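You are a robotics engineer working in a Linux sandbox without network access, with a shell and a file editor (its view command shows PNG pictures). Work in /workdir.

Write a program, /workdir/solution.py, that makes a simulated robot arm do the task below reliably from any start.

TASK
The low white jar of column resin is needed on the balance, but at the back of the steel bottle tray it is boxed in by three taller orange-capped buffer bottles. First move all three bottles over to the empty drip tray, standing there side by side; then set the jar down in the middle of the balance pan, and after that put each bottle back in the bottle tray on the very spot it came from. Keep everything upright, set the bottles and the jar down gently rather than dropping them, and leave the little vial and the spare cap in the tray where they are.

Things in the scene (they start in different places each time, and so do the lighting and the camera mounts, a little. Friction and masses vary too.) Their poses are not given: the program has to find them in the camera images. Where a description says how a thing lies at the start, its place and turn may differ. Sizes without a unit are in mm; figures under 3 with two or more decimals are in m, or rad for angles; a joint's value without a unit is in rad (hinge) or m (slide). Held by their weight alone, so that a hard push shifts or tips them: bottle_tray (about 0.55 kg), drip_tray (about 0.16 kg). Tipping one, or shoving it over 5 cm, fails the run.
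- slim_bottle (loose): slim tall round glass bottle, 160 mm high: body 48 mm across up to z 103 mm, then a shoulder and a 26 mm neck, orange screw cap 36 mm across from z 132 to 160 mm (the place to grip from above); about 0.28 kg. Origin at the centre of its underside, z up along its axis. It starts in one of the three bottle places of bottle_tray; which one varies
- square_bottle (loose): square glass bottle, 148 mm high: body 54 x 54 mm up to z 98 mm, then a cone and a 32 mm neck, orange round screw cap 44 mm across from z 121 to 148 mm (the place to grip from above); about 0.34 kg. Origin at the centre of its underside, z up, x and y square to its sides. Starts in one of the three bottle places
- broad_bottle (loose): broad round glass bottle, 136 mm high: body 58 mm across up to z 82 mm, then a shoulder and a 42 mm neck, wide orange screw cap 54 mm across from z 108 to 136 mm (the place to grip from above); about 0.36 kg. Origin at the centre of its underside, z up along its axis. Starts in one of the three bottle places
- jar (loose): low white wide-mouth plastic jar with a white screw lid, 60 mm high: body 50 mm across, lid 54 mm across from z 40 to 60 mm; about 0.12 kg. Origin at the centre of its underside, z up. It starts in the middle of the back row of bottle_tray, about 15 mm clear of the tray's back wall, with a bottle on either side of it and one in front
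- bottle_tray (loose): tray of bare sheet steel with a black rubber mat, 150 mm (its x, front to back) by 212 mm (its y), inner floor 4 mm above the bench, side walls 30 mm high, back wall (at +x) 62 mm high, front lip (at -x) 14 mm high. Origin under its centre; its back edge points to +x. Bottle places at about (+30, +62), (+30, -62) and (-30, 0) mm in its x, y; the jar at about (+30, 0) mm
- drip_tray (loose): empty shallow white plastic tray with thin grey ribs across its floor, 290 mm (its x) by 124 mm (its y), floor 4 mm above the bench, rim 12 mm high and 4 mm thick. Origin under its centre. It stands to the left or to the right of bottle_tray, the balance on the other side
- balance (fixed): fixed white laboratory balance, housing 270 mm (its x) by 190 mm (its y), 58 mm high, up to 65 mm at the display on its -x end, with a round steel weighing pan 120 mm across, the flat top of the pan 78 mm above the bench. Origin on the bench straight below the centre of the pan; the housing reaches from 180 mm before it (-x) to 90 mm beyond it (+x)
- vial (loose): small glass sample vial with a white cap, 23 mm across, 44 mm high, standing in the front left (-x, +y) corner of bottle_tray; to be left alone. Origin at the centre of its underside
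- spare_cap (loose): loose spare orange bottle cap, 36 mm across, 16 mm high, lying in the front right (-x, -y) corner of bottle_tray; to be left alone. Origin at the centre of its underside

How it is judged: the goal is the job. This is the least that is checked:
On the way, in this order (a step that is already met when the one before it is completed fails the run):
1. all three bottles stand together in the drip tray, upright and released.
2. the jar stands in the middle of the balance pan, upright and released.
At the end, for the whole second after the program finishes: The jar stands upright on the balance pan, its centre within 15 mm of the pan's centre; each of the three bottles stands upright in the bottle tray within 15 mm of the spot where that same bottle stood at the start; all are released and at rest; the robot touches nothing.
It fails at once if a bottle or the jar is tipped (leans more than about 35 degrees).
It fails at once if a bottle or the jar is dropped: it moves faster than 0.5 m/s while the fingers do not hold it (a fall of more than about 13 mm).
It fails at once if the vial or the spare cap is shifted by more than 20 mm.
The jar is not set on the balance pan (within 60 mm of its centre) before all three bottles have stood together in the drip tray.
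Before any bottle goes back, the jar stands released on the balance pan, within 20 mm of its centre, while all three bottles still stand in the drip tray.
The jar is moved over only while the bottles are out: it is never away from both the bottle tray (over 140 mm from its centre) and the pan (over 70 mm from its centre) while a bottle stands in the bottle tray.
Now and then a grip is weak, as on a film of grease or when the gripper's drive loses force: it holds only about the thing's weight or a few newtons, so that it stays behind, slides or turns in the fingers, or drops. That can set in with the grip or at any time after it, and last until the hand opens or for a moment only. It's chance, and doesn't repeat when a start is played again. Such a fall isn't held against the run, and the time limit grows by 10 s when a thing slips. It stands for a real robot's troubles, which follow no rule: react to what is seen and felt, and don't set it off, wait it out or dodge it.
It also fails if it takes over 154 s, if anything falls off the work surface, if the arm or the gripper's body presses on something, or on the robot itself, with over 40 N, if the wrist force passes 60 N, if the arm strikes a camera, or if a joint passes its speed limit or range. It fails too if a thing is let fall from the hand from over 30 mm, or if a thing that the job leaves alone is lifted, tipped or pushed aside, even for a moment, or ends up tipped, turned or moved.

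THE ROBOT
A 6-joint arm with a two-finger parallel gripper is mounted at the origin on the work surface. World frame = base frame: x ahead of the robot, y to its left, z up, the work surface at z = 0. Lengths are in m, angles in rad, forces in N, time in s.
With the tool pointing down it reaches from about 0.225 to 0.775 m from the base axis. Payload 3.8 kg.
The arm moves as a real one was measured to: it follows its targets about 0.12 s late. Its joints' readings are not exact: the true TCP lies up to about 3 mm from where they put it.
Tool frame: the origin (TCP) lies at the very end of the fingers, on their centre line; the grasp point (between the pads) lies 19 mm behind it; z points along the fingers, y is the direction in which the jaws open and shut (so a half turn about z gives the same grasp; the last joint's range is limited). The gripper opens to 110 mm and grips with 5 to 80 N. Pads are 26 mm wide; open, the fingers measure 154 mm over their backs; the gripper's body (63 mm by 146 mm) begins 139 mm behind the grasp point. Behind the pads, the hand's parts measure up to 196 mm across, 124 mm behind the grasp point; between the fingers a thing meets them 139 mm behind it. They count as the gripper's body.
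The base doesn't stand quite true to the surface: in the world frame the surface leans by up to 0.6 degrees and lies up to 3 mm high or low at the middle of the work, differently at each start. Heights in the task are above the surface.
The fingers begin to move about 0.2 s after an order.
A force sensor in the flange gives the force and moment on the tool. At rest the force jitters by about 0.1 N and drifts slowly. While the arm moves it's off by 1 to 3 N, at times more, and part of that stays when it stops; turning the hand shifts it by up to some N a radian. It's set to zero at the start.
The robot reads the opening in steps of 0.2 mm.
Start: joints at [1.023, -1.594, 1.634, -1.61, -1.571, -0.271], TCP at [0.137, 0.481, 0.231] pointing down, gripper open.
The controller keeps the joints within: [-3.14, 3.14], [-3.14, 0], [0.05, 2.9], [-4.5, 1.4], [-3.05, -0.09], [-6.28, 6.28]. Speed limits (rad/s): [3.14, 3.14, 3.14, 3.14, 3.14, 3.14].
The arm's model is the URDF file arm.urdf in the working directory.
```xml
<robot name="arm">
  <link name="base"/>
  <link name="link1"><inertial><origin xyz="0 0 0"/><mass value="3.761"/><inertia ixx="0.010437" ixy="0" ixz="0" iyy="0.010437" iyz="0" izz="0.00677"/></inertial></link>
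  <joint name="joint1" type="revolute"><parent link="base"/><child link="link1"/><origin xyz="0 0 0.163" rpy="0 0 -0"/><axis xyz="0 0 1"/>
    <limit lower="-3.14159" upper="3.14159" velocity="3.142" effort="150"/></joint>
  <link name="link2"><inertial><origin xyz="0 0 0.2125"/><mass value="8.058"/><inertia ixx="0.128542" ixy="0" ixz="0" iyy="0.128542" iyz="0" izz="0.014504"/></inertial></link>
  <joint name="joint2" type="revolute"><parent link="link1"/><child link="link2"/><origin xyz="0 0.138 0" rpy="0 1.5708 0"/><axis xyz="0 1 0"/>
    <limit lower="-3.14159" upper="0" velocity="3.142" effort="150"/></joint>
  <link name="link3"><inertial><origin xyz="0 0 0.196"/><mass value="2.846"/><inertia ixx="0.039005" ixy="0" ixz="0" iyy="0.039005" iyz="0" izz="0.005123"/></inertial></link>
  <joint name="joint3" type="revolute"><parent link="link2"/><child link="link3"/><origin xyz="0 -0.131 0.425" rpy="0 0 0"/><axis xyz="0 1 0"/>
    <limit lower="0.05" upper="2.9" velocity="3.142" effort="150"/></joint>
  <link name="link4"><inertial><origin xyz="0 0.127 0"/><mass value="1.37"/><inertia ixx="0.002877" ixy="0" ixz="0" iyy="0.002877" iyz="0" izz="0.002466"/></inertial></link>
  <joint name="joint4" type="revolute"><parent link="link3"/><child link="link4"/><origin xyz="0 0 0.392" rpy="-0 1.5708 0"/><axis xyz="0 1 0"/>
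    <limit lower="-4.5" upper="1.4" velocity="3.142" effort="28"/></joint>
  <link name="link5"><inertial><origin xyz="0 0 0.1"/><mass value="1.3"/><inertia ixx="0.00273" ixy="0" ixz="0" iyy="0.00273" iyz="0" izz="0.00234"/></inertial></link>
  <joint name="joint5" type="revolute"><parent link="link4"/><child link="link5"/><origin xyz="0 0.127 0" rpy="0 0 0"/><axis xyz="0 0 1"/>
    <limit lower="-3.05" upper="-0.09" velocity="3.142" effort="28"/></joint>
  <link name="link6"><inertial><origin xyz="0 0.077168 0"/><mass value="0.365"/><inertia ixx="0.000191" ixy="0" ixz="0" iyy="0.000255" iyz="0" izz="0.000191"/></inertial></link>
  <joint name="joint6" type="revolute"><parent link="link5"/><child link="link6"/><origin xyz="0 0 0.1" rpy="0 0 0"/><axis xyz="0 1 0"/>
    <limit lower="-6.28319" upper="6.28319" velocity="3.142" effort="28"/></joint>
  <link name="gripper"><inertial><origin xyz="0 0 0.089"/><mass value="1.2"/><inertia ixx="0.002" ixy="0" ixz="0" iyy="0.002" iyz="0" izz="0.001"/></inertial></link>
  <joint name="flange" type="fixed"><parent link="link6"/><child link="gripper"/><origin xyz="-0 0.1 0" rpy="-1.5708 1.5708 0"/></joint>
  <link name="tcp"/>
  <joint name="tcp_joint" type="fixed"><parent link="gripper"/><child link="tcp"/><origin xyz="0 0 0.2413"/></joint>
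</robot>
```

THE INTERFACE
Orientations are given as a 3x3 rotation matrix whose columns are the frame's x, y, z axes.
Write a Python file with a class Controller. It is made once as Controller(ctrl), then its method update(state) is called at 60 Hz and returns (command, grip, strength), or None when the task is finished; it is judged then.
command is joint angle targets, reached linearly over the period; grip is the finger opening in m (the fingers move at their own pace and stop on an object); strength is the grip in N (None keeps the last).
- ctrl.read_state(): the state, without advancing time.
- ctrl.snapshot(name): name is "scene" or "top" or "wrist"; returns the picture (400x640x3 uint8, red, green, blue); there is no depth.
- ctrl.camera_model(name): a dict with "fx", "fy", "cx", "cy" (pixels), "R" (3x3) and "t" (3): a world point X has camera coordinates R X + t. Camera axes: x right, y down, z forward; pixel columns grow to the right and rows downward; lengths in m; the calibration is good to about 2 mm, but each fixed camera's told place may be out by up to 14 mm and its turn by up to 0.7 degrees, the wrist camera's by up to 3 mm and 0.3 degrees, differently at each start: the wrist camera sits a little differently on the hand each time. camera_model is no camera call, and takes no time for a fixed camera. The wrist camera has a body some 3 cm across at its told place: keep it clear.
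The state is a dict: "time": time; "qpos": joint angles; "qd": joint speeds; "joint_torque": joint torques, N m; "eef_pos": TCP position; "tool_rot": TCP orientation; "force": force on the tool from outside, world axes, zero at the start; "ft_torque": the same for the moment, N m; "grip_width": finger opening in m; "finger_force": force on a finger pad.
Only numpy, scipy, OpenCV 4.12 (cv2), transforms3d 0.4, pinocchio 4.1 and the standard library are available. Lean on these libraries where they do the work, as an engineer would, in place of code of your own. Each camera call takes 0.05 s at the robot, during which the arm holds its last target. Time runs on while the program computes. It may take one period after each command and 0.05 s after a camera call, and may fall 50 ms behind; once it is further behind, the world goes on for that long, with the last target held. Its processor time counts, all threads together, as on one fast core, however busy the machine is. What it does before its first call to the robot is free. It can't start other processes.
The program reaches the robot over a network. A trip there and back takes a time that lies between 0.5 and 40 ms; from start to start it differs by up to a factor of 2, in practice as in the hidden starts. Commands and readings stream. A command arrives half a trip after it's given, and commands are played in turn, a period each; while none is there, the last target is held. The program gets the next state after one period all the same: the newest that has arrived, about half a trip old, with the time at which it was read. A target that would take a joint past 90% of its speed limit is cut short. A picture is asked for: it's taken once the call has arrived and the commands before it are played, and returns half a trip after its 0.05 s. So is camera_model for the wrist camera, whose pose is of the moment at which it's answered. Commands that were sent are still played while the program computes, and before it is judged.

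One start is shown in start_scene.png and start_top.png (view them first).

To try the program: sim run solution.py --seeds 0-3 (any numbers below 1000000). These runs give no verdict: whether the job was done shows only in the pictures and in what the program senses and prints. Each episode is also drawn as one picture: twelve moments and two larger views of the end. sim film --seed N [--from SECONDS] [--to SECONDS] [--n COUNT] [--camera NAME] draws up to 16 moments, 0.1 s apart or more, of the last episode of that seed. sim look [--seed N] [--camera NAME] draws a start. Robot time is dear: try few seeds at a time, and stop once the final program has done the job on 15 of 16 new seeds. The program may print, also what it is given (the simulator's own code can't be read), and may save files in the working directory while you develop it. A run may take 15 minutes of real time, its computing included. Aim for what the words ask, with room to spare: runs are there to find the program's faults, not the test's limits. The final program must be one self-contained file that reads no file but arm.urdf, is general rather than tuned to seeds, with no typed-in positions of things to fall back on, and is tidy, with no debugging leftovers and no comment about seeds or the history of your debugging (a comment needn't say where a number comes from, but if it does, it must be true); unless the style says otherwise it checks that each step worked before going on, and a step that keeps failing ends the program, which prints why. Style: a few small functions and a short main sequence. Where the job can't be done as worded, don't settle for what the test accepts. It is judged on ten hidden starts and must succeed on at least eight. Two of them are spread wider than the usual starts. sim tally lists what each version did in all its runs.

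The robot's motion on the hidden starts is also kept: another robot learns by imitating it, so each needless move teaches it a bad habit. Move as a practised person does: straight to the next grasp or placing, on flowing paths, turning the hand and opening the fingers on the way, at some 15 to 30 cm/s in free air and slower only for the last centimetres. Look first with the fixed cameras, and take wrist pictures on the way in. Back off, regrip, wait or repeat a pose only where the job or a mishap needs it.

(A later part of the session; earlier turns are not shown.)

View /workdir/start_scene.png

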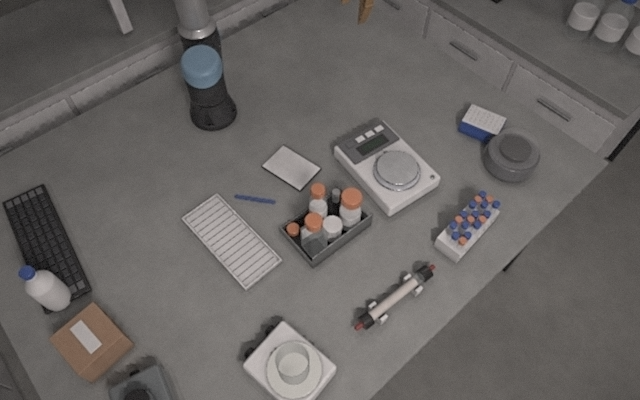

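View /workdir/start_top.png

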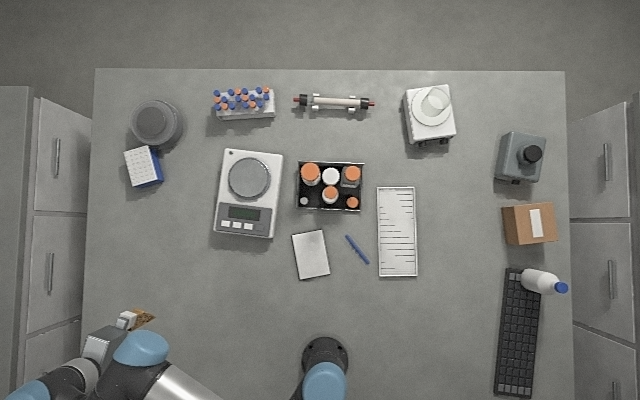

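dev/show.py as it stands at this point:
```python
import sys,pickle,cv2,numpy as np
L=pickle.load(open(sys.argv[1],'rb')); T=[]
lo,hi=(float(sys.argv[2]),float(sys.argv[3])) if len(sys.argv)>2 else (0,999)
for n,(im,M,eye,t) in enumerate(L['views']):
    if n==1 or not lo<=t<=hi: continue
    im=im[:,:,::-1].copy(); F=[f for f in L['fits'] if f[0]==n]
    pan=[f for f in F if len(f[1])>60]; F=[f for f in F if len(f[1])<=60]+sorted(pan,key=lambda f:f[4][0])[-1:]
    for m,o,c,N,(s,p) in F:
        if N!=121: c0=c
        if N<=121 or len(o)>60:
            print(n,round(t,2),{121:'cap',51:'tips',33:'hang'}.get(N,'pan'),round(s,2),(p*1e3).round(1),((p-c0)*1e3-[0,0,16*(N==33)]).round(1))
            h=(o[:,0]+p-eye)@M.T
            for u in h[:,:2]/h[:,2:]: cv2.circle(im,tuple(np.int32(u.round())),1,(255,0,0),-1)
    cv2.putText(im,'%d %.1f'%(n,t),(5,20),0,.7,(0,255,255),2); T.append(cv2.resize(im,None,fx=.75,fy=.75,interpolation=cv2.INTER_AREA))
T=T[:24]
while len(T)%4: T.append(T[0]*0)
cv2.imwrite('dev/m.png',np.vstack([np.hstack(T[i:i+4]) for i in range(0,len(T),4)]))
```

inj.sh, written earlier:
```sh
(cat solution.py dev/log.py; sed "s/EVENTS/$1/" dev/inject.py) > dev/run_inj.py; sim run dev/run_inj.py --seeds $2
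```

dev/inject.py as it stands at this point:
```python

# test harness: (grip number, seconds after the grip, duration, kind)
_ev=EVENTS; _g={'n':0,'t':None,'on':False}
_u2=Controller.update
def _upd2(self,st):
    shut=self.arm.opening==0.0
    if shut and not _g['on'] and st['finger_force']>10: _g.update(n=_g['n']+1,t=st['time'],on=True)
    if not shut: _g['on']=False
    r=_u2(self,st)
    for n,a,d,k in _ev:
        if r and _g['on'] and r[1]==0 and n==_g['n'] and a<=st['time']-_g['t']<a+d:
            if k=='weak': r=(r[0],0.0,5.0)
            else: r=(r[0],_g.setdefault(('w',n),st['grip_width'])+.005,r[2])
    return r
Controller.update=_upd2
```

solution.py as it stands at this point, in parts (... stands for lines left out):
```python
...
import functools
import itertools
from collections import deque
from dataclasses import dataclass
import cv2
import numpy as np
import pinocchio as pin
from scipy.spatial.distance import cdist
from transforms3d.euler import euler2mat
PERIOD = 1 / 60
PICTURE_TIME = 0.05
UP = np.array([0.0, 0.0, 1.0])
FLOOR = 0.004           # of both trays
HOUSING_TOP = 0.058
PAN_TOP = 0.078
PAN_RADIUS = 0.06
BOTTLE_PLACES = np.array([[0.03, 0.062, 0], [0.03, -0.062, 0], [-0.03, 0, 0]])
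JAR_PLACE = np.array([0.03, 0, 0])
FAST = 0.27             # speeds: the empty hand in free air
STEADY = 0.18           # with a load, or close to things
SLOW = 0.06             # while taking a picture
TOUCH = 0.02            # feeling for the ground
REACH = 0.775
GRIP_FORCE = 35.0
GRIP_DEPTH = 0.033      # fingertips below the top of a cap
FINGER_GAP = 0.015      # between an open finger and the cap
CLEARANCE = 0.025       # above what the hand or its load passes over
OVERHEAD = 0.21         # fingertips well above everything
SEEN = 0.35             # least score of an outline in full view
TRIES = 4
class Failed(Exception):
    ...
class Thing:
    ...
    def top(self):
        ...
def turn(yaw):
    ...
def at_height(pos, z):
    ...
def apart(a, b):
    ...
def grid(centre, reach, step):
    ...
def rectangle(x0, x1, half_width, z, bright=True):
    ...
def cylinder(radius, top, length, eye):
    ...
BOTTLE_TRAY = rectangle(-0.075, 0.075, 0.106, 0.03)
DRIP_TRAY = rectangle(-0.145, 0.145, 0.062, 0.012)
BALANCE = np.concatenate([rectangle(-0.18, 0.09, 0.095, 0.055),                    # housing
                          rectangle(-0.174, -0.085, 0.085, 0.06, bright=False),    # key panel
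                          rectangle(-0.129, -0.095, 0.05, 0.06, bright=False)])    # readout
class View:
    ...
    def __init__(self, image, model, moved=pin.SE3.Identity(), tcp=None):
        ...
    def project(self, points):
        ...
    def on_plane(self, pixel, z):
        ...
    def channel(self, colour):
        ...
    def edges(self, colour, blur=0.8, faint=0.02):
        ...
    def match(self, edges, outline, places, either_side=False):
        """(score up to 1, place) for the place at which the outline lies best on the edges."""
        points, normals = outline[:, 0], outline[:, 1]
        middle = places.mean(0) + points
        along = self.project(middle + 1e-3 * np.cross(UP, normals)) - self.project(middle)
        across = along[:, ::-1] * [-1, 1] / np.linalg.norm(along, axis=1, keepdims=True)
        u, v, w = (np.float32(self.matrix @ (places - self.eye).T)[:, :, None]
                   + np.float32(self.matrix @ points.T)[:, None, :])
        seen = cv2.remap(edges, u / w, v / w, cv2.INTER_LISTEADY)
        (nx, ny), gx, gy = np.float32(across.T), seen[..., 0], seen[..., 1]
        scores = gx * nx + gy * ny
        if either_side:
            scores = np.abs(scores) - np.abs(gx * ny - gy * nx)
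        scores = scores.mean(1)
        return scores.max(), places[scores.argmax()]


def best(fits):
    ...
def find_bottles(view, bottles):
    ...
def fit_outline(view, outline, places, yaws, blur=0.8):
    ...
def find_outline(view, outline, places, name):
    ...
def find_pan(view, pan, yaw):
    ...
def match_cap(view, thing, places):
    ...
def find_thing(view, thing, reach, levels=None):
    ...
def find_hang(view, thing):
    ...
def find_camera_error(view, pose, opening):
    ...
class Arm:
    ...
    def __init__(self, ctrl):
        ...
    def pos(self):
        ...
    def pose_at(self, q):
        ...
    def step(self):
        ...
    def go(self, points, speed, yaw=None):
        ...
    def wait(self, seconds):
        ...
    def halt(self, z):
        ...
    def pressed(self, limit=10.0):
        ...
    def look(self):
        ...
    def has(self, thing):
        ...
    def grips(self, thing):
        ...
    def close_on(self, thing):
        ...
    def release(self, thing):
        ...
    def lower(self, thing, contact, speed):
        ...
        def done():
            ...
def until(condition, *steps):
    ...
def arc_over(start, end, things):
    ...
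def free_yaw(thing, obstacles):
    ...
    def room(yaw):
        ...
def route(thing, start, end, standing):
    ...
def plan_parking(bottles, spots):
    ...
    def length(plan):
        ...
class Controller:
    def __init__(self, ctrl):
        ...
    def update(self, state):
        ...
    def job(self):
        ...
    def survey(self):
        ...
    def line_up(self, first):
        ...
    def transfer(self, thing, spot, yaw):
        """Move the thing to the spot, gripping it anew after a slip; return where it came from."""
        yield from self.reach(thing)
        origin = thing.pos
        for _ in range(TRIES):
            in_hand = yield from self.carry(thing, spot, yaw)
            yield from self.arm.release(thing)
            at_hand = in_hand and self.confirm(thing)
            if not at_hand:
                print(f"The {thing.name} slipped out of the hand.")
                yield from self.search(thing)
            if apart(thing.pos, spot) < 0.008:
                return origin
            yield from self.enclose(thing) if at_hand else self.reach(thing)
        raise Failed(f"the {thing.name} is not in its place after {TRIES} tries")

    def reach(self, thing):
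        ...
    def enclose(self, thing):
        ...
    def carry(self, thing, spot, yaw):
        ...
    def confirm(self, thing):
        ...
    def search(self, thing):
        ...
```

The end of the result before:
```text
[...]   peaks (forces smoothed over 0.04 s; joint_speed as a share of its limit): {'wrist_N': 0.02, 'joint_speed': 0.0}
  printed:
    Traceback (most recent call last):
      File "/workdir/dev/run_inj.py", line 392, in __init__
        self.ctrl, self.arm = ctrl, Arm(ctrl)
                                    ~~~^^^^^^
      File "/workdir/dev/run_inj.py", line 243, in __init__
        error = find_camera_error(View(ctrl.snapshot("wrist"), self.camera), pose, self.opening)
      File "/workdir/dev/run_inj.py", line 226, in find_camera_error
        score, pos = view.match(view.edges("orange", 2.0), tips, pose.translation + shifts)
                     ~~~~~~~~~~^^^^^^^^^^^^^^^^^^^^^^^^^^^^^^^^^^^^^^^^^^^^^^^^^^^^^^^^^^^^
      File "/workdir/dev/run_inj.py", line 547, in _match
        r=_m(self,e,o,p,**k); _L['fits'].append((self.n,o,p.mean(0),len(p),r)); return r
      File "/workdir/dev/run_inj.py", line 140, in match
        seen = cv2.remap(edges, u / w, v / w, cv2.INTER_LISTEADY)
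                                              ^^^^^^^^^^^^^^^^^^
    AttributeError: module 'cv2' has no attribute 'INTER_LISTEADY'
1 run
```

```bash
cd /workdir; sed -i 's/INTER_LISTEADY/INTER_LINEAR/' solution.py
sh dev/inj.sh "[(1,1.6,.15,'open'),(3,1.7,.15,'open'),(5,2.3,.15,'open')]" 5
sh dev/inj.sh "[(1,2.0,.15,'open'),(3,1.5,.035,'open'),(5,2.9,.15,'open'),(7,1.2,.15,'open')]" 3
```

```text
seed 5: ran (76.41 s, 0.3 s of it while the program computed)
  peaks (forces smoothed over 0.04 s; joint_speed as a share of its limit): {'wrist_N': 10.99, 'joint_speed': 0.21}
  printed:
    [7.09] The broad bottle slipped out of the hand.
    [18.91] The square bottle slipped out of the hand.
    [32.30] The slim bottle slipped out of the hand.
    [74.96] /workdir/data/r_418819.pkl
seed 5 drawn, picture: /workdir/pics/film_29_5.png
1 run
seed 3: ran (11.34 s, 0.15 s of it while the program computed)
  peaks (forces smoothed over 0.04 s; joint_speed as a share of its limit): {'wrist_N': 4.54, 'joint_speed': 0.21}
  printed:
    [7.14] The slim bottle slipped out of the hand.
    [10.04] Stopped: the slim bottle does not stand upright near where it fell.
    [10.04] /workdir/data/r_423077.pkl
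seed 3 drawn, picture: /workdir/pics/film_30_3.png
1 run
```

```bash
cd /workdir; python3 dev/show.py data/r_423077.pkl 3 50
cat > dev/sum.py <<'E'
import sys,re,pickle,cv2,numpy as np
txt=open(sys.argv[1]).read(); T=[]
for seed,f in re.findall(r'seed (\d+): .*?(/workdir/data/r_\d+.pkl)',txt,re.S):
    L=pickle.load(open(f,'rb')); F=L['fits']; V=L['views']
    pan=max([x for x in F if len(x[1])>80 and x[0]>1],key=lambda x:(x[0],x[4][0]),default=None)
    caps=[x for x in F if x[3]==121 and x[0]>2]; e=[]
    for h in(.16,.148,.136):
        c=[x[4][1] for x in caps if abs(x[1][:,0,2].max()-h)<1e-4]; e.append(np.linalg.norm((c[0]-c[-1])[:2])*1e3 if c else -1)
    j=[x[4] for x in caps if x[1][:,0,2].max()<.07]
    S=[s[0] for s in L['s']]; ff=np.array([s['finger_force'] for s in S])
    print(seed,'home err',np.round(e,1),'mincap %.2f'%min(x[4][0] for x in caps if x[1][:,0,2].max()>.07),'jar',[round(float(a[0]),2) for a in j],
      pan and 'pan %.2f corr %.0f jar-pan %.1f'%(pan[4][0],np.linalg.norm(pan[4][1]-pan[2])*1e3,np.linalg.norm((j[-1][1]-pan[4][1])[:2])*1e3),
      'slide',[int(round((x[2][2]-x[4][1][2])*1e3+16)) for x in F if x[3]==33],'weak ticks',((ff>.3)&(ff<15)).sum())
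    n=min(pan[0]+1,len(V)-1) if pan else -1
    im=np.hstack([V[k][0][20:,140:560,::-1] for k in(n,min(n+1,len(V)-1),-1)]); im=cv2.resize(im,None,fx=.7,fy=.7,interpolation=cv2.INTER_AREA); cv2.putText(im,seed,(5,20),0,.7,(0,255,255),2); T.append(im)
if len(T)%2:T.append(T[0]*0)
cv2.imwrite('dev/s.png',np.vstack([np.hstack(T[i:i+2]) for i in range(0,len(T),2)]))
E
cat solution.py dev/log.py > dev/run.py; sim run dev/run.py --seeds 6-13 > dev/o.txt; grep -v drawn dev/o.txt; python3 dev/sum.py dev/o.txt
```

View /workdir/dev/m.png

View /workdir/dev/s.png

```text
3 3.38 cap 0.71 [527.7  19.8   4. ] [ 0.8 -0.2 -0. ]
4 7.83 cap 0.22 [ 414.7 -329.5    2. ] [-49.4 -64.6  -0. ]
5 8.38 cap 0.31 [ 376.7 -331.1    2. ] [-87.4 -66.2  -0. ]
6 8.93 cap 0.22 [ 375.5 -337.5    2. ] [-88.6 -72.6  -0. ]
7 9.48 cap 0.23 [ 375.5 -337.5    2. ] [-88.6 -72.6  -0. ]
seed 6: ran (47.9 s, 0.29 s of it while the program computed)
  peaks (forces smoothed over 0.04 s; joint_speed as a share of its limit): {'wrist_N': 12.34, 'joint_speed': 0.24}
  printed:
    [46.50] /workdir/data/r_450731.pkl
seed 7: ran (59.95 s, 0.33 s of it while the program computed)
  peaks (forces smoothed over 0.04 s; joint_speed as a share of its limit): {'wrist_N': 12.73, 'joint_speed': 0.28}
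  printed:
    [58.50] /workdir/data/r_393752.pkl
seed 8: ran (51.33 s, 0.3 s of it while the program computed)
  peaks (forces smoothed over 0.04 s; joint_speed as a share of its limit): {'wrist_N': 10.32, 'joint_speed': 0.2}
  printed:
    [49.92] /workdir/data/r_444586.pkl
seed 9: ran (62.68 s, 0.3 s of it while the program computed)
  peaks (forces smoothed over 0.04 s; joint_speed as a share of its limit): {'wrist_N': 9.24, 'joint_speed': 0.21}
  printed:
    [61.25] /workdir/data/r_432158.pkl
seed 10: ran (59.42 s, 0.28 s of it while the program computed)
  peaks (forces smoothed over 0.04 s; joint_speed as a share of its limit): {'wrist_N': 11.66, 'joint_speed': 0.22}
  printed:
    [58.00] /workdir/data/r_454262.pkl
seed 11: ran (66.99 s, 0.29 s of it while the program computed)
  peaks (forces smoothed over 0.04 s; joint_speed as a share of its limit): {'wrist_N': 10.33, 'joint_speed': 0.21}
  printed:
    [65.55] /workdir/data/r_406565.pkl
seed 12: ran (57.07 s, 0.28 s of it while the program computed)
  peaks (forces smoothed over 0.04 s; joint_speed as a share of its limit): {'wrist_N': 13.39, 'joint_speed': 0.19}
  printed:
    [55.63] /workdir/data/r_416218.pkl
seed 13: ran (61.33 s, 0.31 s of it while the program computed)
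  peaks (forces smoothed over 0.04 s; joint_speed as a share of its limit): {'wrist_N': 10.62, 'joint_speed': 0.22}
  printed:
    [59.91] /workdir/data/r_449833.pkl
8 run
6 home err [1.3 1.4 0.9] mincap 0.52 jar [0.67, 0.45] pan 0.28 corr 4 jar-pan 0.7 slide [4, 0, 0, 0, 0, 0, 0] weak ticks 10
7 home err [2.  2.9 2.4] mincap 0.52 jar [0.71, 0.61] pan 0.16 corr 4 jar-pan 0.5 slide [2, 1, 2, 2, 1, 2, 1] weak ticks 13
8 home err [1.9 0.6 0.5] mincap 0.55 jar [0.69, 0.43] pan 0.26 corr 4 jar-pan 1.2 slide [2, 0, 1, 1, 1, 1, 0] weak ticks 10
9 home err [1.2 0.4 1. ] mincap 0.54 jar [0.67, 0.32] pan 0.29 corr 1 jar-pan 2.6 slide [2, 0, 0, 5, 1, 2, 1] weak ticks 12
10 home err [1.1 1.4 1.6] mincap 0.57 jar [0.71, 0.41] pan 0.23 corr 2 jar-pan 1.2 slide [4, 2, 1, 3, 1, 0, 0] weak ticks 9
11 home err [1.9 0.6 0.4] mincap 0.49 jar [0.71, 0.4] pan 0.26 corr 2 jar-pan 2.3 slide [2, 3, 1, 2, 3, 4, 3] weak ticks 10
12 home err [0.7 0.8 0.5] mincap 0.54 jar [0.75, 0.5] pan 0.28 corr 4 jar-pan 1.8 slide [0, 1, 2, 2, 0, 0, 0] weak ticks 11
13 home err [1.3 1.1 0.6] mincap 0.57 jar [0.67, 0.45] pan 0.24 corr 2 jar-pan 0.9 slide [2, 0, 2, 1, 1, 1, 0] weak ticks 11
```

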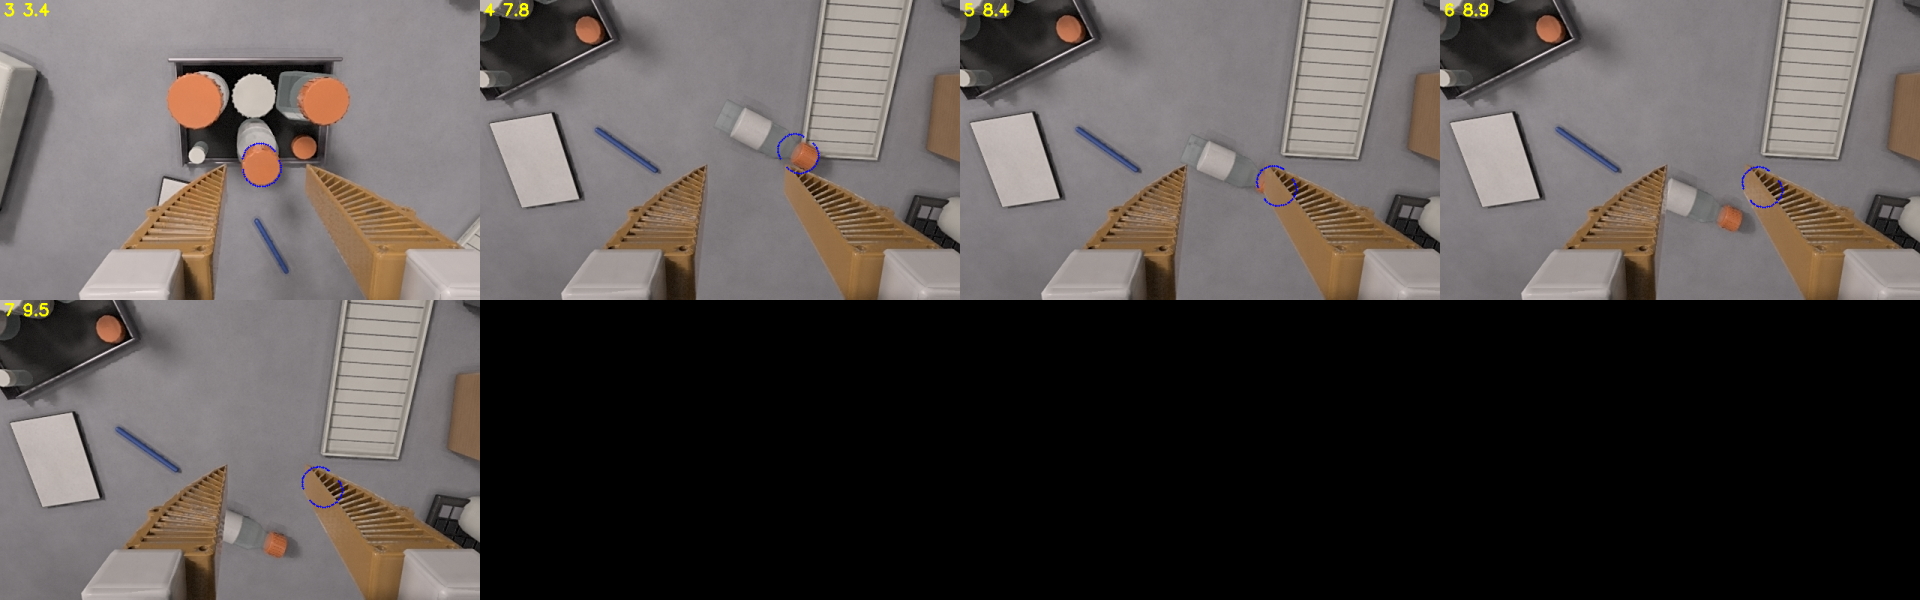

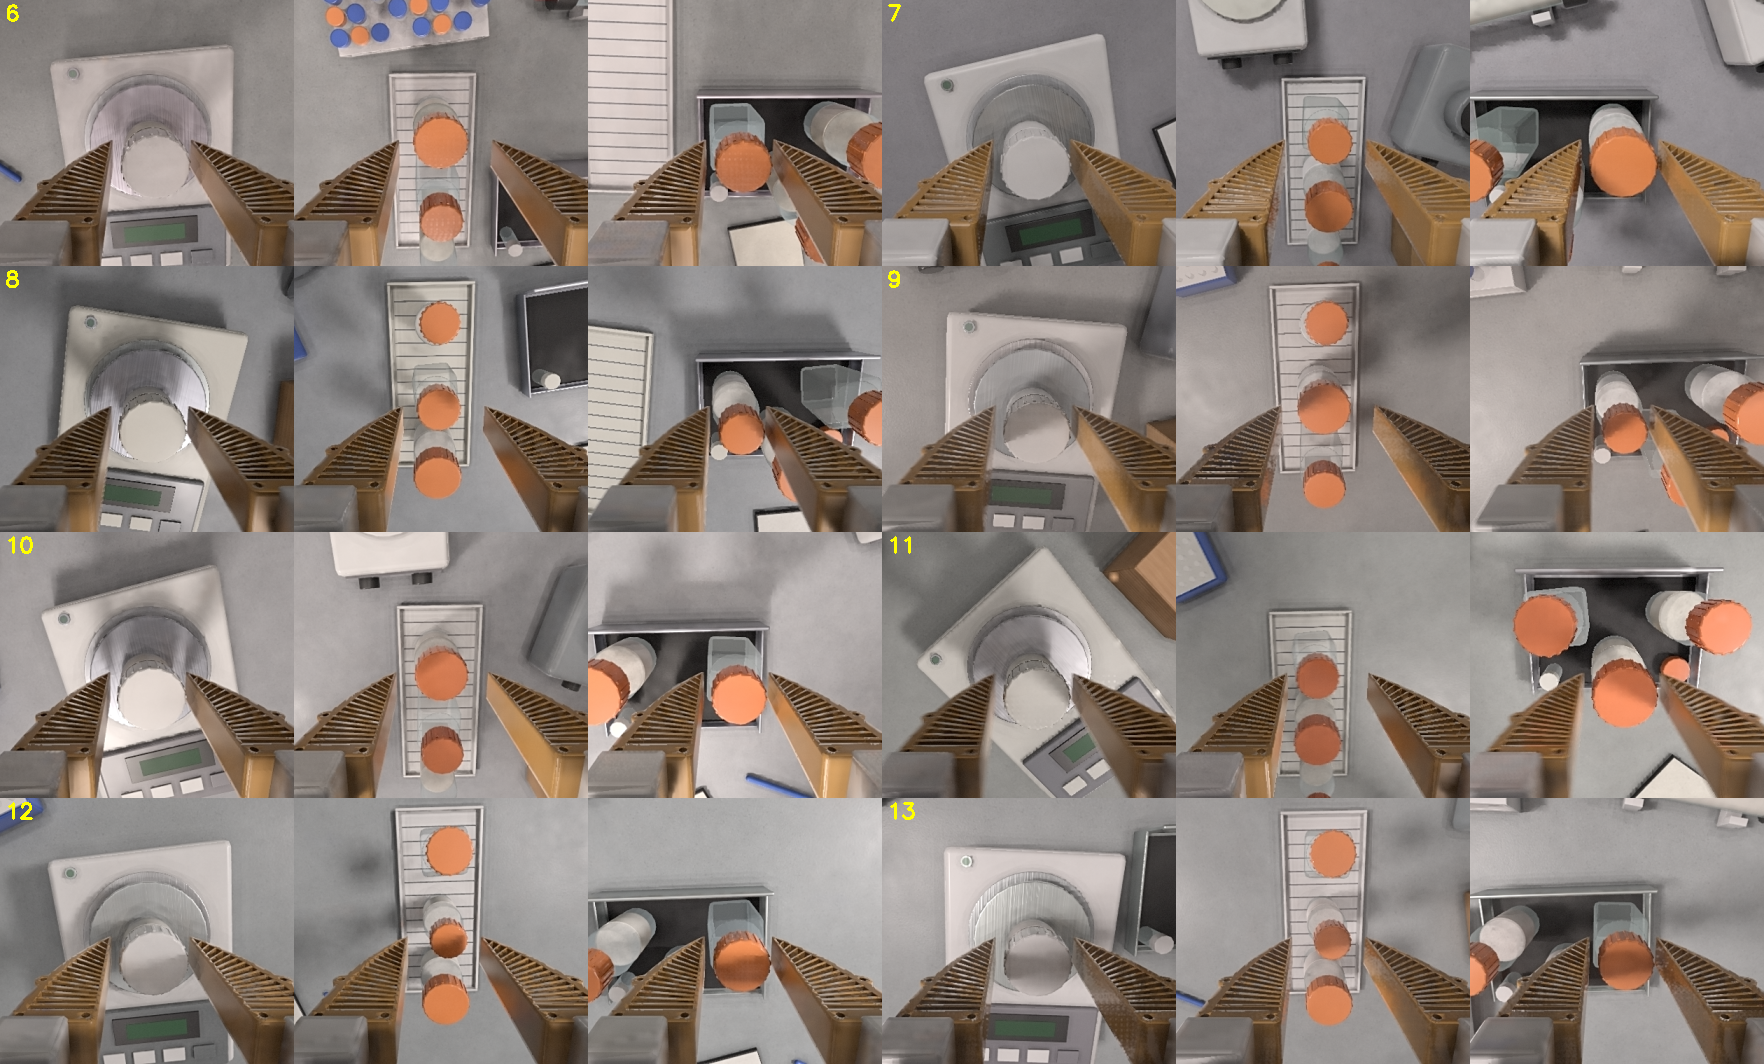

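```bash
cd /workdir; python3 - <<'E'
s=open('dev/inject.py').read()
s=s.replace("    r=_u2(self,st)\n","""    for n,a,d,k in _ev:
        if k=='grease' and _g['on'] and n==_g['n'] and a<=st['time']-_g['t']<a+d+.2: st=dict(st,finger_force=35.)
    r=_u2(self,st)
""")
open('dev/inject.py','w').write(s)
s=open('solution.py').read()
s=s.replace('''< 0.008:
                return origin''','''< 0.008:
                print(f"The {thing.name} stands {1000 * apart(thing.pos, spot):.0f} mm from its spot.")
                return origin''')
open('solution.py','w').write(s)
E
sh dev/inj.sh "[(1,0,.33,'grease'),(3,1.4,.05,'open'),(4,1.4,.03,'open'),(5,0,.33,'grease'),(6,1.3,.04,'open')]" 8 > dev/o.txt; cat dev/o.txt; python3 dev/sum.py dev/o.txt; sed -n '1,75p;228,540p' solution.py
```

```text
seed 8: ran (58.75 s, 0.38 s of it while the program computed)
  peaks (forces smoothed over 0.04 s; joint_speed as a share of its limit): {'wrist_N': 10.44, 'joint_speed': 0.22}
  printed:
    [5.17] The slim bottle slipped out of the hand.
    [10.80] The slim bottle stands 2 mm from its spot.
    [16.89] The broad bottle stands 1 mm from its spot.
    [23.66] The square bottle stands 0 mm from its spot.
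    [26.93] The grip on the jar gave way.
    [27.57] The jar slipped out of the hand.
    [35.80] The jar stands 2 mm from its spot.
    [44.22] The square bottle stands 1 mm from its spot.
    [50.79] The broad bottle stands 1 mm from its spot.
    [56.48] The slim bottle stands 3 mm from its spot.
    [57.33] /workdir/data/r_444586.pkl
seed 8 drawn, picture: /workdir/pics/film_39_8.png
1 run
8 home err [2.7 0.6 0.5] mincap 0.56 jar [0.69, 0.73, 0.69, 0.47] pan 0.25 corr 5 jar-pan 1.8 slide [2, 20, 1, 3, 1, 0, 0] weak ticks 19
"""Park three bottles in the drip tray, put the jar on the balance, put the bottles back.

Steps that take time are generators, which yield one command per control period.
A thing's position is the centre of its underside.
"""
import functools
import itertools
from collections import deque
from dataclasses import dataclass

import cv2
import numpy as np
import pinocchio as pin
from scipy.spatial.distance import cdist
from transforms3d.euler import euler2mat

PERIOD = 1 / 60
PICTURE_TIME = 0.05
UP = np.array([0.0, 0.0, 1.0])

FLOOR = 0.004           # of both trays
HOUSING_TOP = 0.058
PAN_TOP = 0.078
PAN_RADIUS = 0.06
BOTTLE_PLACES = np.array([[0.03, 0.062, 0], [0.03, -0.062, 0], [-0.03, 0, 0]])
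JAR_PLACE = np.array([0.03, 0, 0])

FAST = 0.27             # speeds: the empty hand in free air
STEADY = 0.18           # with a load, or close to things
SLOW = 0.06             # while taking a picture
TOUCH = 0.02            # feeling for the ground
REACH = 0.775
GRIP_FORCE = 35.0
GRIP_DEPTH = 0.033      # fingertips below the top of a cap
FINGER_GAP = 0.015      # between an open finger and the cap
CLEARANCE = 0.025       # above what the hand or its load passes over
OVERHEAD = 0.21         # fingertips well above everything
SEEN = 0.35             # least score of an outline in full view
TRIES = 4


class Failed(Exception):
    """The job cannot go on."""


@dataclass(eq=False)
class Thing:
    name: str
    height: float
    radius: float       # of a circle around the body
    cap_radius: float
    cap_side: float     # height of the cap's side that has the same colour as its top
    colour: str
    pos: np.ndarray = None
    yaw: float = 0.0    # turn of the hand that keeps the fingers clear of its neighbours

    @property
    def top(self):
        return self.pos + self.height * UP


def turn(yaw):
    return euler2mat(0, 0, yaw)


def at_height(pos, z):
    return np.array([pos[0], pos[1], z])


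def apart(a, b):
    return np.hypot(a[0] - b[0], a[1] - b[1])


def grid(centre, reach, step):
    ticks = np.arange(-reach, reach + step / 2, step)


# ---------------------------------------------------------------- moving

class Arm:
    """The hand points down and follows a moving average of its goal, which rounds corners."""

    def __init__(self, ctrl):
        self.ctrl = ctrl
        self.model = pin.buildModelFromUrdf("arm.urdf")
        self.data, self.frame = self.model.createData(), self.model.getFrameId("tcp")
        self.state = ctrl.read_state()
        self.q = np.array(self.state["qpos"])
        self.opening = self.state["grip_width"]
        self.camera, pose = ctrl.camera_model("wrist"), self.pose_at(self.q)
        error = find_camera_error(View(ctrl.snapshot("wrist"), self.camera), pose, self.opening)
        self.to_hand = pin.SE3(pose.rotation, pose.translation + error).inverse()
        self.goal = np.r_[pose.translation, np.arctan2(-pose.rotation[1, 0], -pose.rotation[0, 0])]
        self.weights = np.hanning(24)[1:-1]
        self.trail = deque([self.goal] * len(self.weights), len(self.weights))
        self.loads = deque(maxlen=60)

    @property
    def pos(self):
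        return np.array(self.state["eef_pos"])

    def pose_at(self, q):
        pin.framesForwardKinematics(self.model, self.data, q)
        return self.data.oMf[self.frame].copy()

    def step(self):
        self.trail.append(self.goal)
        self.loads.append(self.state["force"][2])
        *pos, yaw = np.average(self.trail, axis=0, weights=self.weights)
        target = pin.SE3(euler2mat(0, np.pi, yaw), np.array(pos))
        for _ in range(3):
            error = pin.log6(self.pose_at(self.q).actInv(target)).vector
            jacobian = pin.computeFrameJacobian(self.model, self.data, self.q, self.frame)
            self.q = self.q + np.linalg.solve(jacobian.T @ jacobian + 1e-5 * np.eye(6), jacobian.T @ error)
        if np.linalg.norm(error) > 0.005:
            raise Failed("the way leads out of the arm's reach")
        return self.q, self.opening, GRIP_FORCE

    def go(self, points, speed, yaw=None):
        """Lead the goal through the points, turning on the way; flows into the next move."""
        path = np.array([self.goal[:3], *points])
        way = np.r_[0, np.cumsum(np.linalg.norm(np.diff(path, axis=0), axis=1) + 1e-9)]
        swing = 0.0 if yaw is None else yaw - self.goal[3]
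        path = np.c_[path, self.goal[3] + swing * way / way[-1]]
        count = int(np.ceil(max(way[-1] / speed, abs(swing) / 1.2) / PERIOD))
        for s in np.linspace(0, way[-1], count + 1)[1:]:
            self.goal = np.array([np.interp(s, way, column) for column in path.T])
            yield self.step()

    def wait(self, seconds):
        for _ in range(round(seconds / PERIOD)):
            yield self.step()

    def halt(self, z):
        """Stop going up or down at once."""
        self.goal = np.r_[self.goal[:2], z, self.goal[3]]
        self.trail.extend([np.r_[x, y, z, yaw] for x, y, _, yaw in self.trail])

    def pressed(self, limit=10.0):
        return self.state["force"][2] - np.median(self.loads) > limit

    def look(self):
        """A wrist picture, posed by the joint readings from just before and after it."""
        before = self.state
        image = self.ctrl.snapshot("wrist")
        after = self.state = self.ctrl.read_state()
        share = 1 - PICTURE_TIME / max(after["time"] - before["time"], PICTURE_TIME)
        pose = self.pose_at(pin.interpolate(self.model, before["qpos"], after["qpos"], share))
        return View(image, self.camera, pose * self.to_hand, pose.translation.copy())

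    def has(self, thing):
        return abs(self.state["grip_width"] - 2 * thing.cap_radius) < 0.007

    def grips(self, thing):
        return self.has(thing) and self.state["finger_force"] > GRIP_FORCE / 2

    def close_on(self, thing):
        """Shut the fingers, slowly at the end so as not to knock the thing; tell whether they hold it."""
        for self.opening in 2 * thing.cap_radius + np.linspace(0.016, -0.004, 12):
            yield self.step()
        self.opening = 0.0
        return (yield from until(lambda: self.grips(thing), self.wait(0.6)))

    def release(self, thing):
        self.opening = 2 * (thing.cap_radius + FINGER_GAP)
        if not (yield from until(lambda: self.state["grip_width"] > self.opening - FINGER_GAP, self.wait(2.0))):
            raise Failed(f"the fingers do not let go of the {thing.name}")

    def lower(self, thing, contact, speed):
        """Go down until the thing stands, which is expected with the fingertips at the contact point."""
        def done():
            gap = self.pos[2] - contact[2]
            if not self.grips(thing) and (gap < -0.002 or not self.has(thing)):
                return True     # a weak grip passes no force on
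            return self.pressed(5.0 if gap < 0.008 else 10.0)

        yield from until(done, self.go([contact + 0.008 * UP], speed), self.go([contact - 0.02 * UP], TOUCH))
        self.halt(self.pos[2])


def until(condition, *steps):
    """Run the steps, but stop once the condition is met; tell whether it was."""
    for command in itertools.chain(*steps):
        yield command
        if condition():
            return True
    return False


def arc_over(start, end, things):
    """Way for the empty hand: like a string drawn taut over the things that it passes."""
    line = np.linspace(start, end, 20)
    z = np.array([max([PAN_TOP] + [t.top[2] for t in things if apart(t.pos, p) < 0.12]) for p in line])
    z[0] = max(z[0], start[2] - CLEARANCE)
    for _ in range(200):
        z[1:-1] = np.maximum(z[1:-1], (z[:-2] + z[2:]) / 2)
    return np.c_[line[:, :2], z + CLEARANCE]


def free_yaw(thing, obstacles):
    """The smallest turn of the hand that gives the open fingers room among the obstacle points."""
    def room(yaw):
        fingers = thing.pos + np.outer([-1, 1], turn(yaw)[:, 1]) * (thing.cap_radius + FINGER_GAP)
        return min(cdist(fingers[:, :2], obstacles[:, :2]).min(), CLEARANCE)

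    return max(thing.yaw + np.radians([0, 30, -30, 60, -60, 90]), key=room)


def route(thing, start, end, standing):
    """(length, via point) of the shortest level way around the standing (thing, position) pairs."""
    vias = grid((start + end) / 2, 0.2, 0.02)
    cost = 1e-3 * np.linalg.norm(vias - (start + end) / 2, axis=1)
    for tip in (start, end):
        legs = (vias - tip)[:, :2]
        length = np.linalg.norm(legs, axis=1) + 1e-9
        cost += length
        for other, pos in standing:
            offset = (pos - tip)[:2]
            nearest = legs * np.clip(legs @ offset / length ** 2, 0, 1)[:, None]
            wanted = min(thing.radius + other.radius + 0.02, np.linalg.norm(offset) - 0.003)
            cost += 50 * np.maximum(0, wanted - np.linalg.norm(nearest - offset, axis=1))
    return cost.min(), vias[cost.argmin()]


def plan_parking(bottles, spots):
    """The (bottle, spot) pairs, in order, that need the least carrying."""
    def length(plan):
        return sum(route(bottle, bottle.pos, spot, plan[:i] + [(b, b.pos) for b, _ in plan[i + 1:]])[0]
                   for i, (bottle, spot) in enumerate(plan))

    return min((list(zip(order, row)) for order in itertools.permutations(bottles)
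                for row in itertools.permutations(spots)), key=length)


# ---------------------------------------------------------------- the job

class Controller:
    def __init__(self, ctrl):
        cv2.setNumThreads(1)
        self.ctrl, self.arm = ctrl, Arm(ctrl)
        self.bottles = [Thing("slim bottle", 0.160, 0.024, 0.018, 0.028, "orange"),
                        Thing("square bottle", 0.148, 0.038, 0.022, 0.027, "orange"),
                        Thing("broad bottle", 0.136, 0.029, 0.027, 0.028, "orange")]
        self.jar = Thing("jar", 0.060, 0.027, 0.027, 0.0, "white")
        self.things = [*self.bottles, self.jar]
        self.steps = self.job()

    def update(self, state):
        self.arm.state = state
        try:
            return next(self.steps, None)
        except Failed as reason:
            print(f"Stopped: {reason}.")
            return None

    def job(self):
        self.survey()
        tray_yaw, homes = self.jar.yaw, {}
        plan = plan_parking(self.bottles, self.spots)
        yield from self.line_up(plan[0][0])
        for bottle, spot in plan:
            homes[bottle] = yield from self.transfer(bottle, spot, self.drip_yaw)
        yield from self.transfer(self.jar, self.pan, tray_yaw)
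        for bottle, _ in reversed(plan):
            yield from self.transfer(bottle, homes[bottle], tray_yaw)
        yield from self.arm.go([at_height(self.arm.goal, OVERHEAD)], FAST)
        yield from self.arm.wait(0.5)

    def survey(self):
        """Find everything with the top camera."""
        top = View(self.ctrl.snapshot("top"), self.ctrl.camera_model("top"))
        tray, yaw = find_bottles(top, self.bottles)
        self.jar.pos, self.jar.yaw = tray + turn(yaw) @ JAR_PLACE, yaw
        bench = grid(np.zeros(3), 0.85, 0.008)
        bench = bench[(bench[:, 0] > 0.15) & (np.linalg.norm(bench, axis=1) < 0.85)]
        beside = bench[:, 1] - tray[1]
        drip, self.drip_yaw = find_outline(top, DRIP_TRAY, bench[abs(beside) > 0.12], "drip tray")
        other_side = bench[beside * np.sign(tray[1] - drip[1]) > 0.12]
        balance, self.balance_yaw = find_outline(top, BALANCE, other_side, "balance")
        self.pan = at_height(balance, PAN_TOP)
        for row in (-0.085, 0, 0.085), (-0.09, -0.015, 0.06):     # the closer row if the tray is far away
            self.spots = [drip + turn(self.drip_yaw) @ [x, 0, FLOOR] for x in row]
            if np.linalg.norm(self.spots[-1]) < REACH:
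                break
        self.walls = np.r_[tray + BOTTLE_TRAY[:, 0] @ turn(yaw).T, balance + BALANCE[:, 0] @ turn(self.balance_yaw).T]

    def line_up(self, first):
        """On the way to the first bottle, take the top camera's error out of all that it found."""
        above = at_height(first.pos, self.arm.goal[2])
        yield from self.arm.go([above], FAST, first.yaw)
        yield from self.arm.go([above - 0.02 * UP], SLOW)
        view = self.arm.look()
        shifts = [pos - b.pos for b in self.bottles if (pos := find_thing(view, b, 0.04)) is not None]
        if not shifts:
            raise Failed("the wrist camera sees no bottle where the top camera did")
        for pos in [t.pos for t in self.things] + self.spots + [self.pan, self.walls]:
            pos += np.median(shifts, axis=0)

    def transfer(self, thing, spot, yaw):
        """Move the thing to the spot, gripping it anew after a slip; return where it came from."""
        yield from self.reach(thing)
        origin = thing.pos
        for _ in range(TRIES):
            in_hand = yield from self.carry(thing, spot, yaw)
            yield from self.arm.release(thing)
            at_hand = in_hand and self.confirm(thing)
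            if not at_hand:
                print(f"The {thing.name} slipped out of the hand.")
                yield from self.search(thing)
            if apart(thing.pos, spot) < 0.008:
                print(f"The {thing.name} stands {1000 * apart(thing.pos, spot):.0f} mm from its spot.")
                return origin
            yield from self.enclose(thing) if at_hand else self.reach(thing)
        raise Failed(f"the {thing.name} is not in its place after {TRIES} tries")

    def reach(self, thing):
        """Bring the open fingers around the cap, aiming by a picture taken on the way in."""
        arm = self.arm
        way = arc_over(arm.goal[:3], thing.pos, self.things)
        yield from arm.go(way[:1], FAST)
        arm.opening = 2 * (thing.cap_radius + FINGER_GAP)
        yield from arm.go(way[1:], FAST, thing.yaw)
        yield from arm.go([thing.top + 0.018 * UP], STEADY)
        yield from arm.go([thing.top + 0.003 * UP], SLOW)
        thing.pos = find_thing(arm.look(), thing, 0.02)
        if thing.pos is None:
            raise Failed(f"the {thing.name} does not stand where it should")
        yield from arm.go([thing.top], STEADY)
        yield from self.enclose(thing)

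    def enclose(self, thing):
        arm = self.arm
        if (yield from until(arm.pressed, arm.go([thing.top - GRIP_DEPTH * UP], 0.1), arm.wait(0.15))):
            raise Failed(f"something is in the way of the fingers at the {thing.name}")

    def carry(self, thing, spot, yaw):
        """Grip the thing and set it on the spot, or back if the grip gives way; tell whether it is still held."""
        arm = self.arm
        grasp = arm.goal[:3]
        if not (yield from arm.close_on(thing)):
            print(f"No firm grip on the {thing.name}.")
            return arm.has(thing)
        z = grasp[2] + CLEARANCE + max(FLOOR + self.jar.height, spot[2] + 0.015, thing.pos[2]) - thing.pos[2]
        if (yield from until(lambda: not arm.grips(thing), arm.go([at_height(grasp, z)], STEADY))):
            print(f"The grip on the {thing.name} gave way.")
            arm.halt(arm.pos[2])
            yield from arm.wait(0.2)    # the jolt of braking would feel like the ground
            yield from arm.lower(thing, grasp, SLOW)
            return arm.has(thing)

        _, via = route(thing, thing.pos, spot, [(b, b.pos) for b in self.bottles if b is not thing])
        across = arm.go([at_height(via, z), at_height(spot, z)], STEADY, yaw)
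        if not (yield from until(lambda: not arm.has(thing), across, arm.go([at_height(spot, z - 0.018)], SLOW))):
            view = arm.look()
            if thing is self.jar:
                spot[:] = find_pan(view, spot, self.balance_yaw)
            yield from arm.lower(thing, spot + find_hang(view, thing) * UP, STEADY)
        thing.pos, thing.yaw = at_height(arm.pos, spot[2]), arm.goal[3]
        return arm.has(thing)

    def confirm(self, thing):
        """Whether the thing, just let go, stands between the open fingers."""
        pos = find_thing(self.arm.look(), thing, FINGER_GAP)
        if pos is None:
            return thing is self.jar and thing.pos[2] >= HOUSING_TOP   # on the white balance its lid may not show
        thing.pos = pos
        return True

    def search(self, thing):
        """Find a thing that has slipped out of the hand, from where the fingers do not hide it."""
        arm = self.arm
        lookout = at_height(thing.pos - turn(arm.goal[3]) @ [0.06, 0, 0], OVERHEAD)
        yield from arm.go([at_height(arm.goal, OVERHEAD), lookout], FAST)
        yield from arm.wait(0.4)
        levels = [FLOOR / 2, HOUSING_TOP, PAN_TOP] if thing is self.jar else [FLOOR / 2]
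        for _ in range(TRIES):
            pos = find_thing(arm.look(), thing, 0.09, levels)
            if pos is not None:
                break
            yield from arm.wait(0.5)    # it may still be rocking
        else:
            raise Failed(f"the {thing.name} does not stand upright near where it fell")
        thing.pos = pos
        caps = [t.pos + cylinder(t.cap_radius, t.height, 0, UP)[:, 0] for t in self.things if t is not thing]
        obstacles = np.concatenate([self.walls, *caps])
        thing.yaw = free_yaw(thing, obstacles[obstacles[:, 2] > thing.top[2] - GRIP_DEPTH - 0.005])
```

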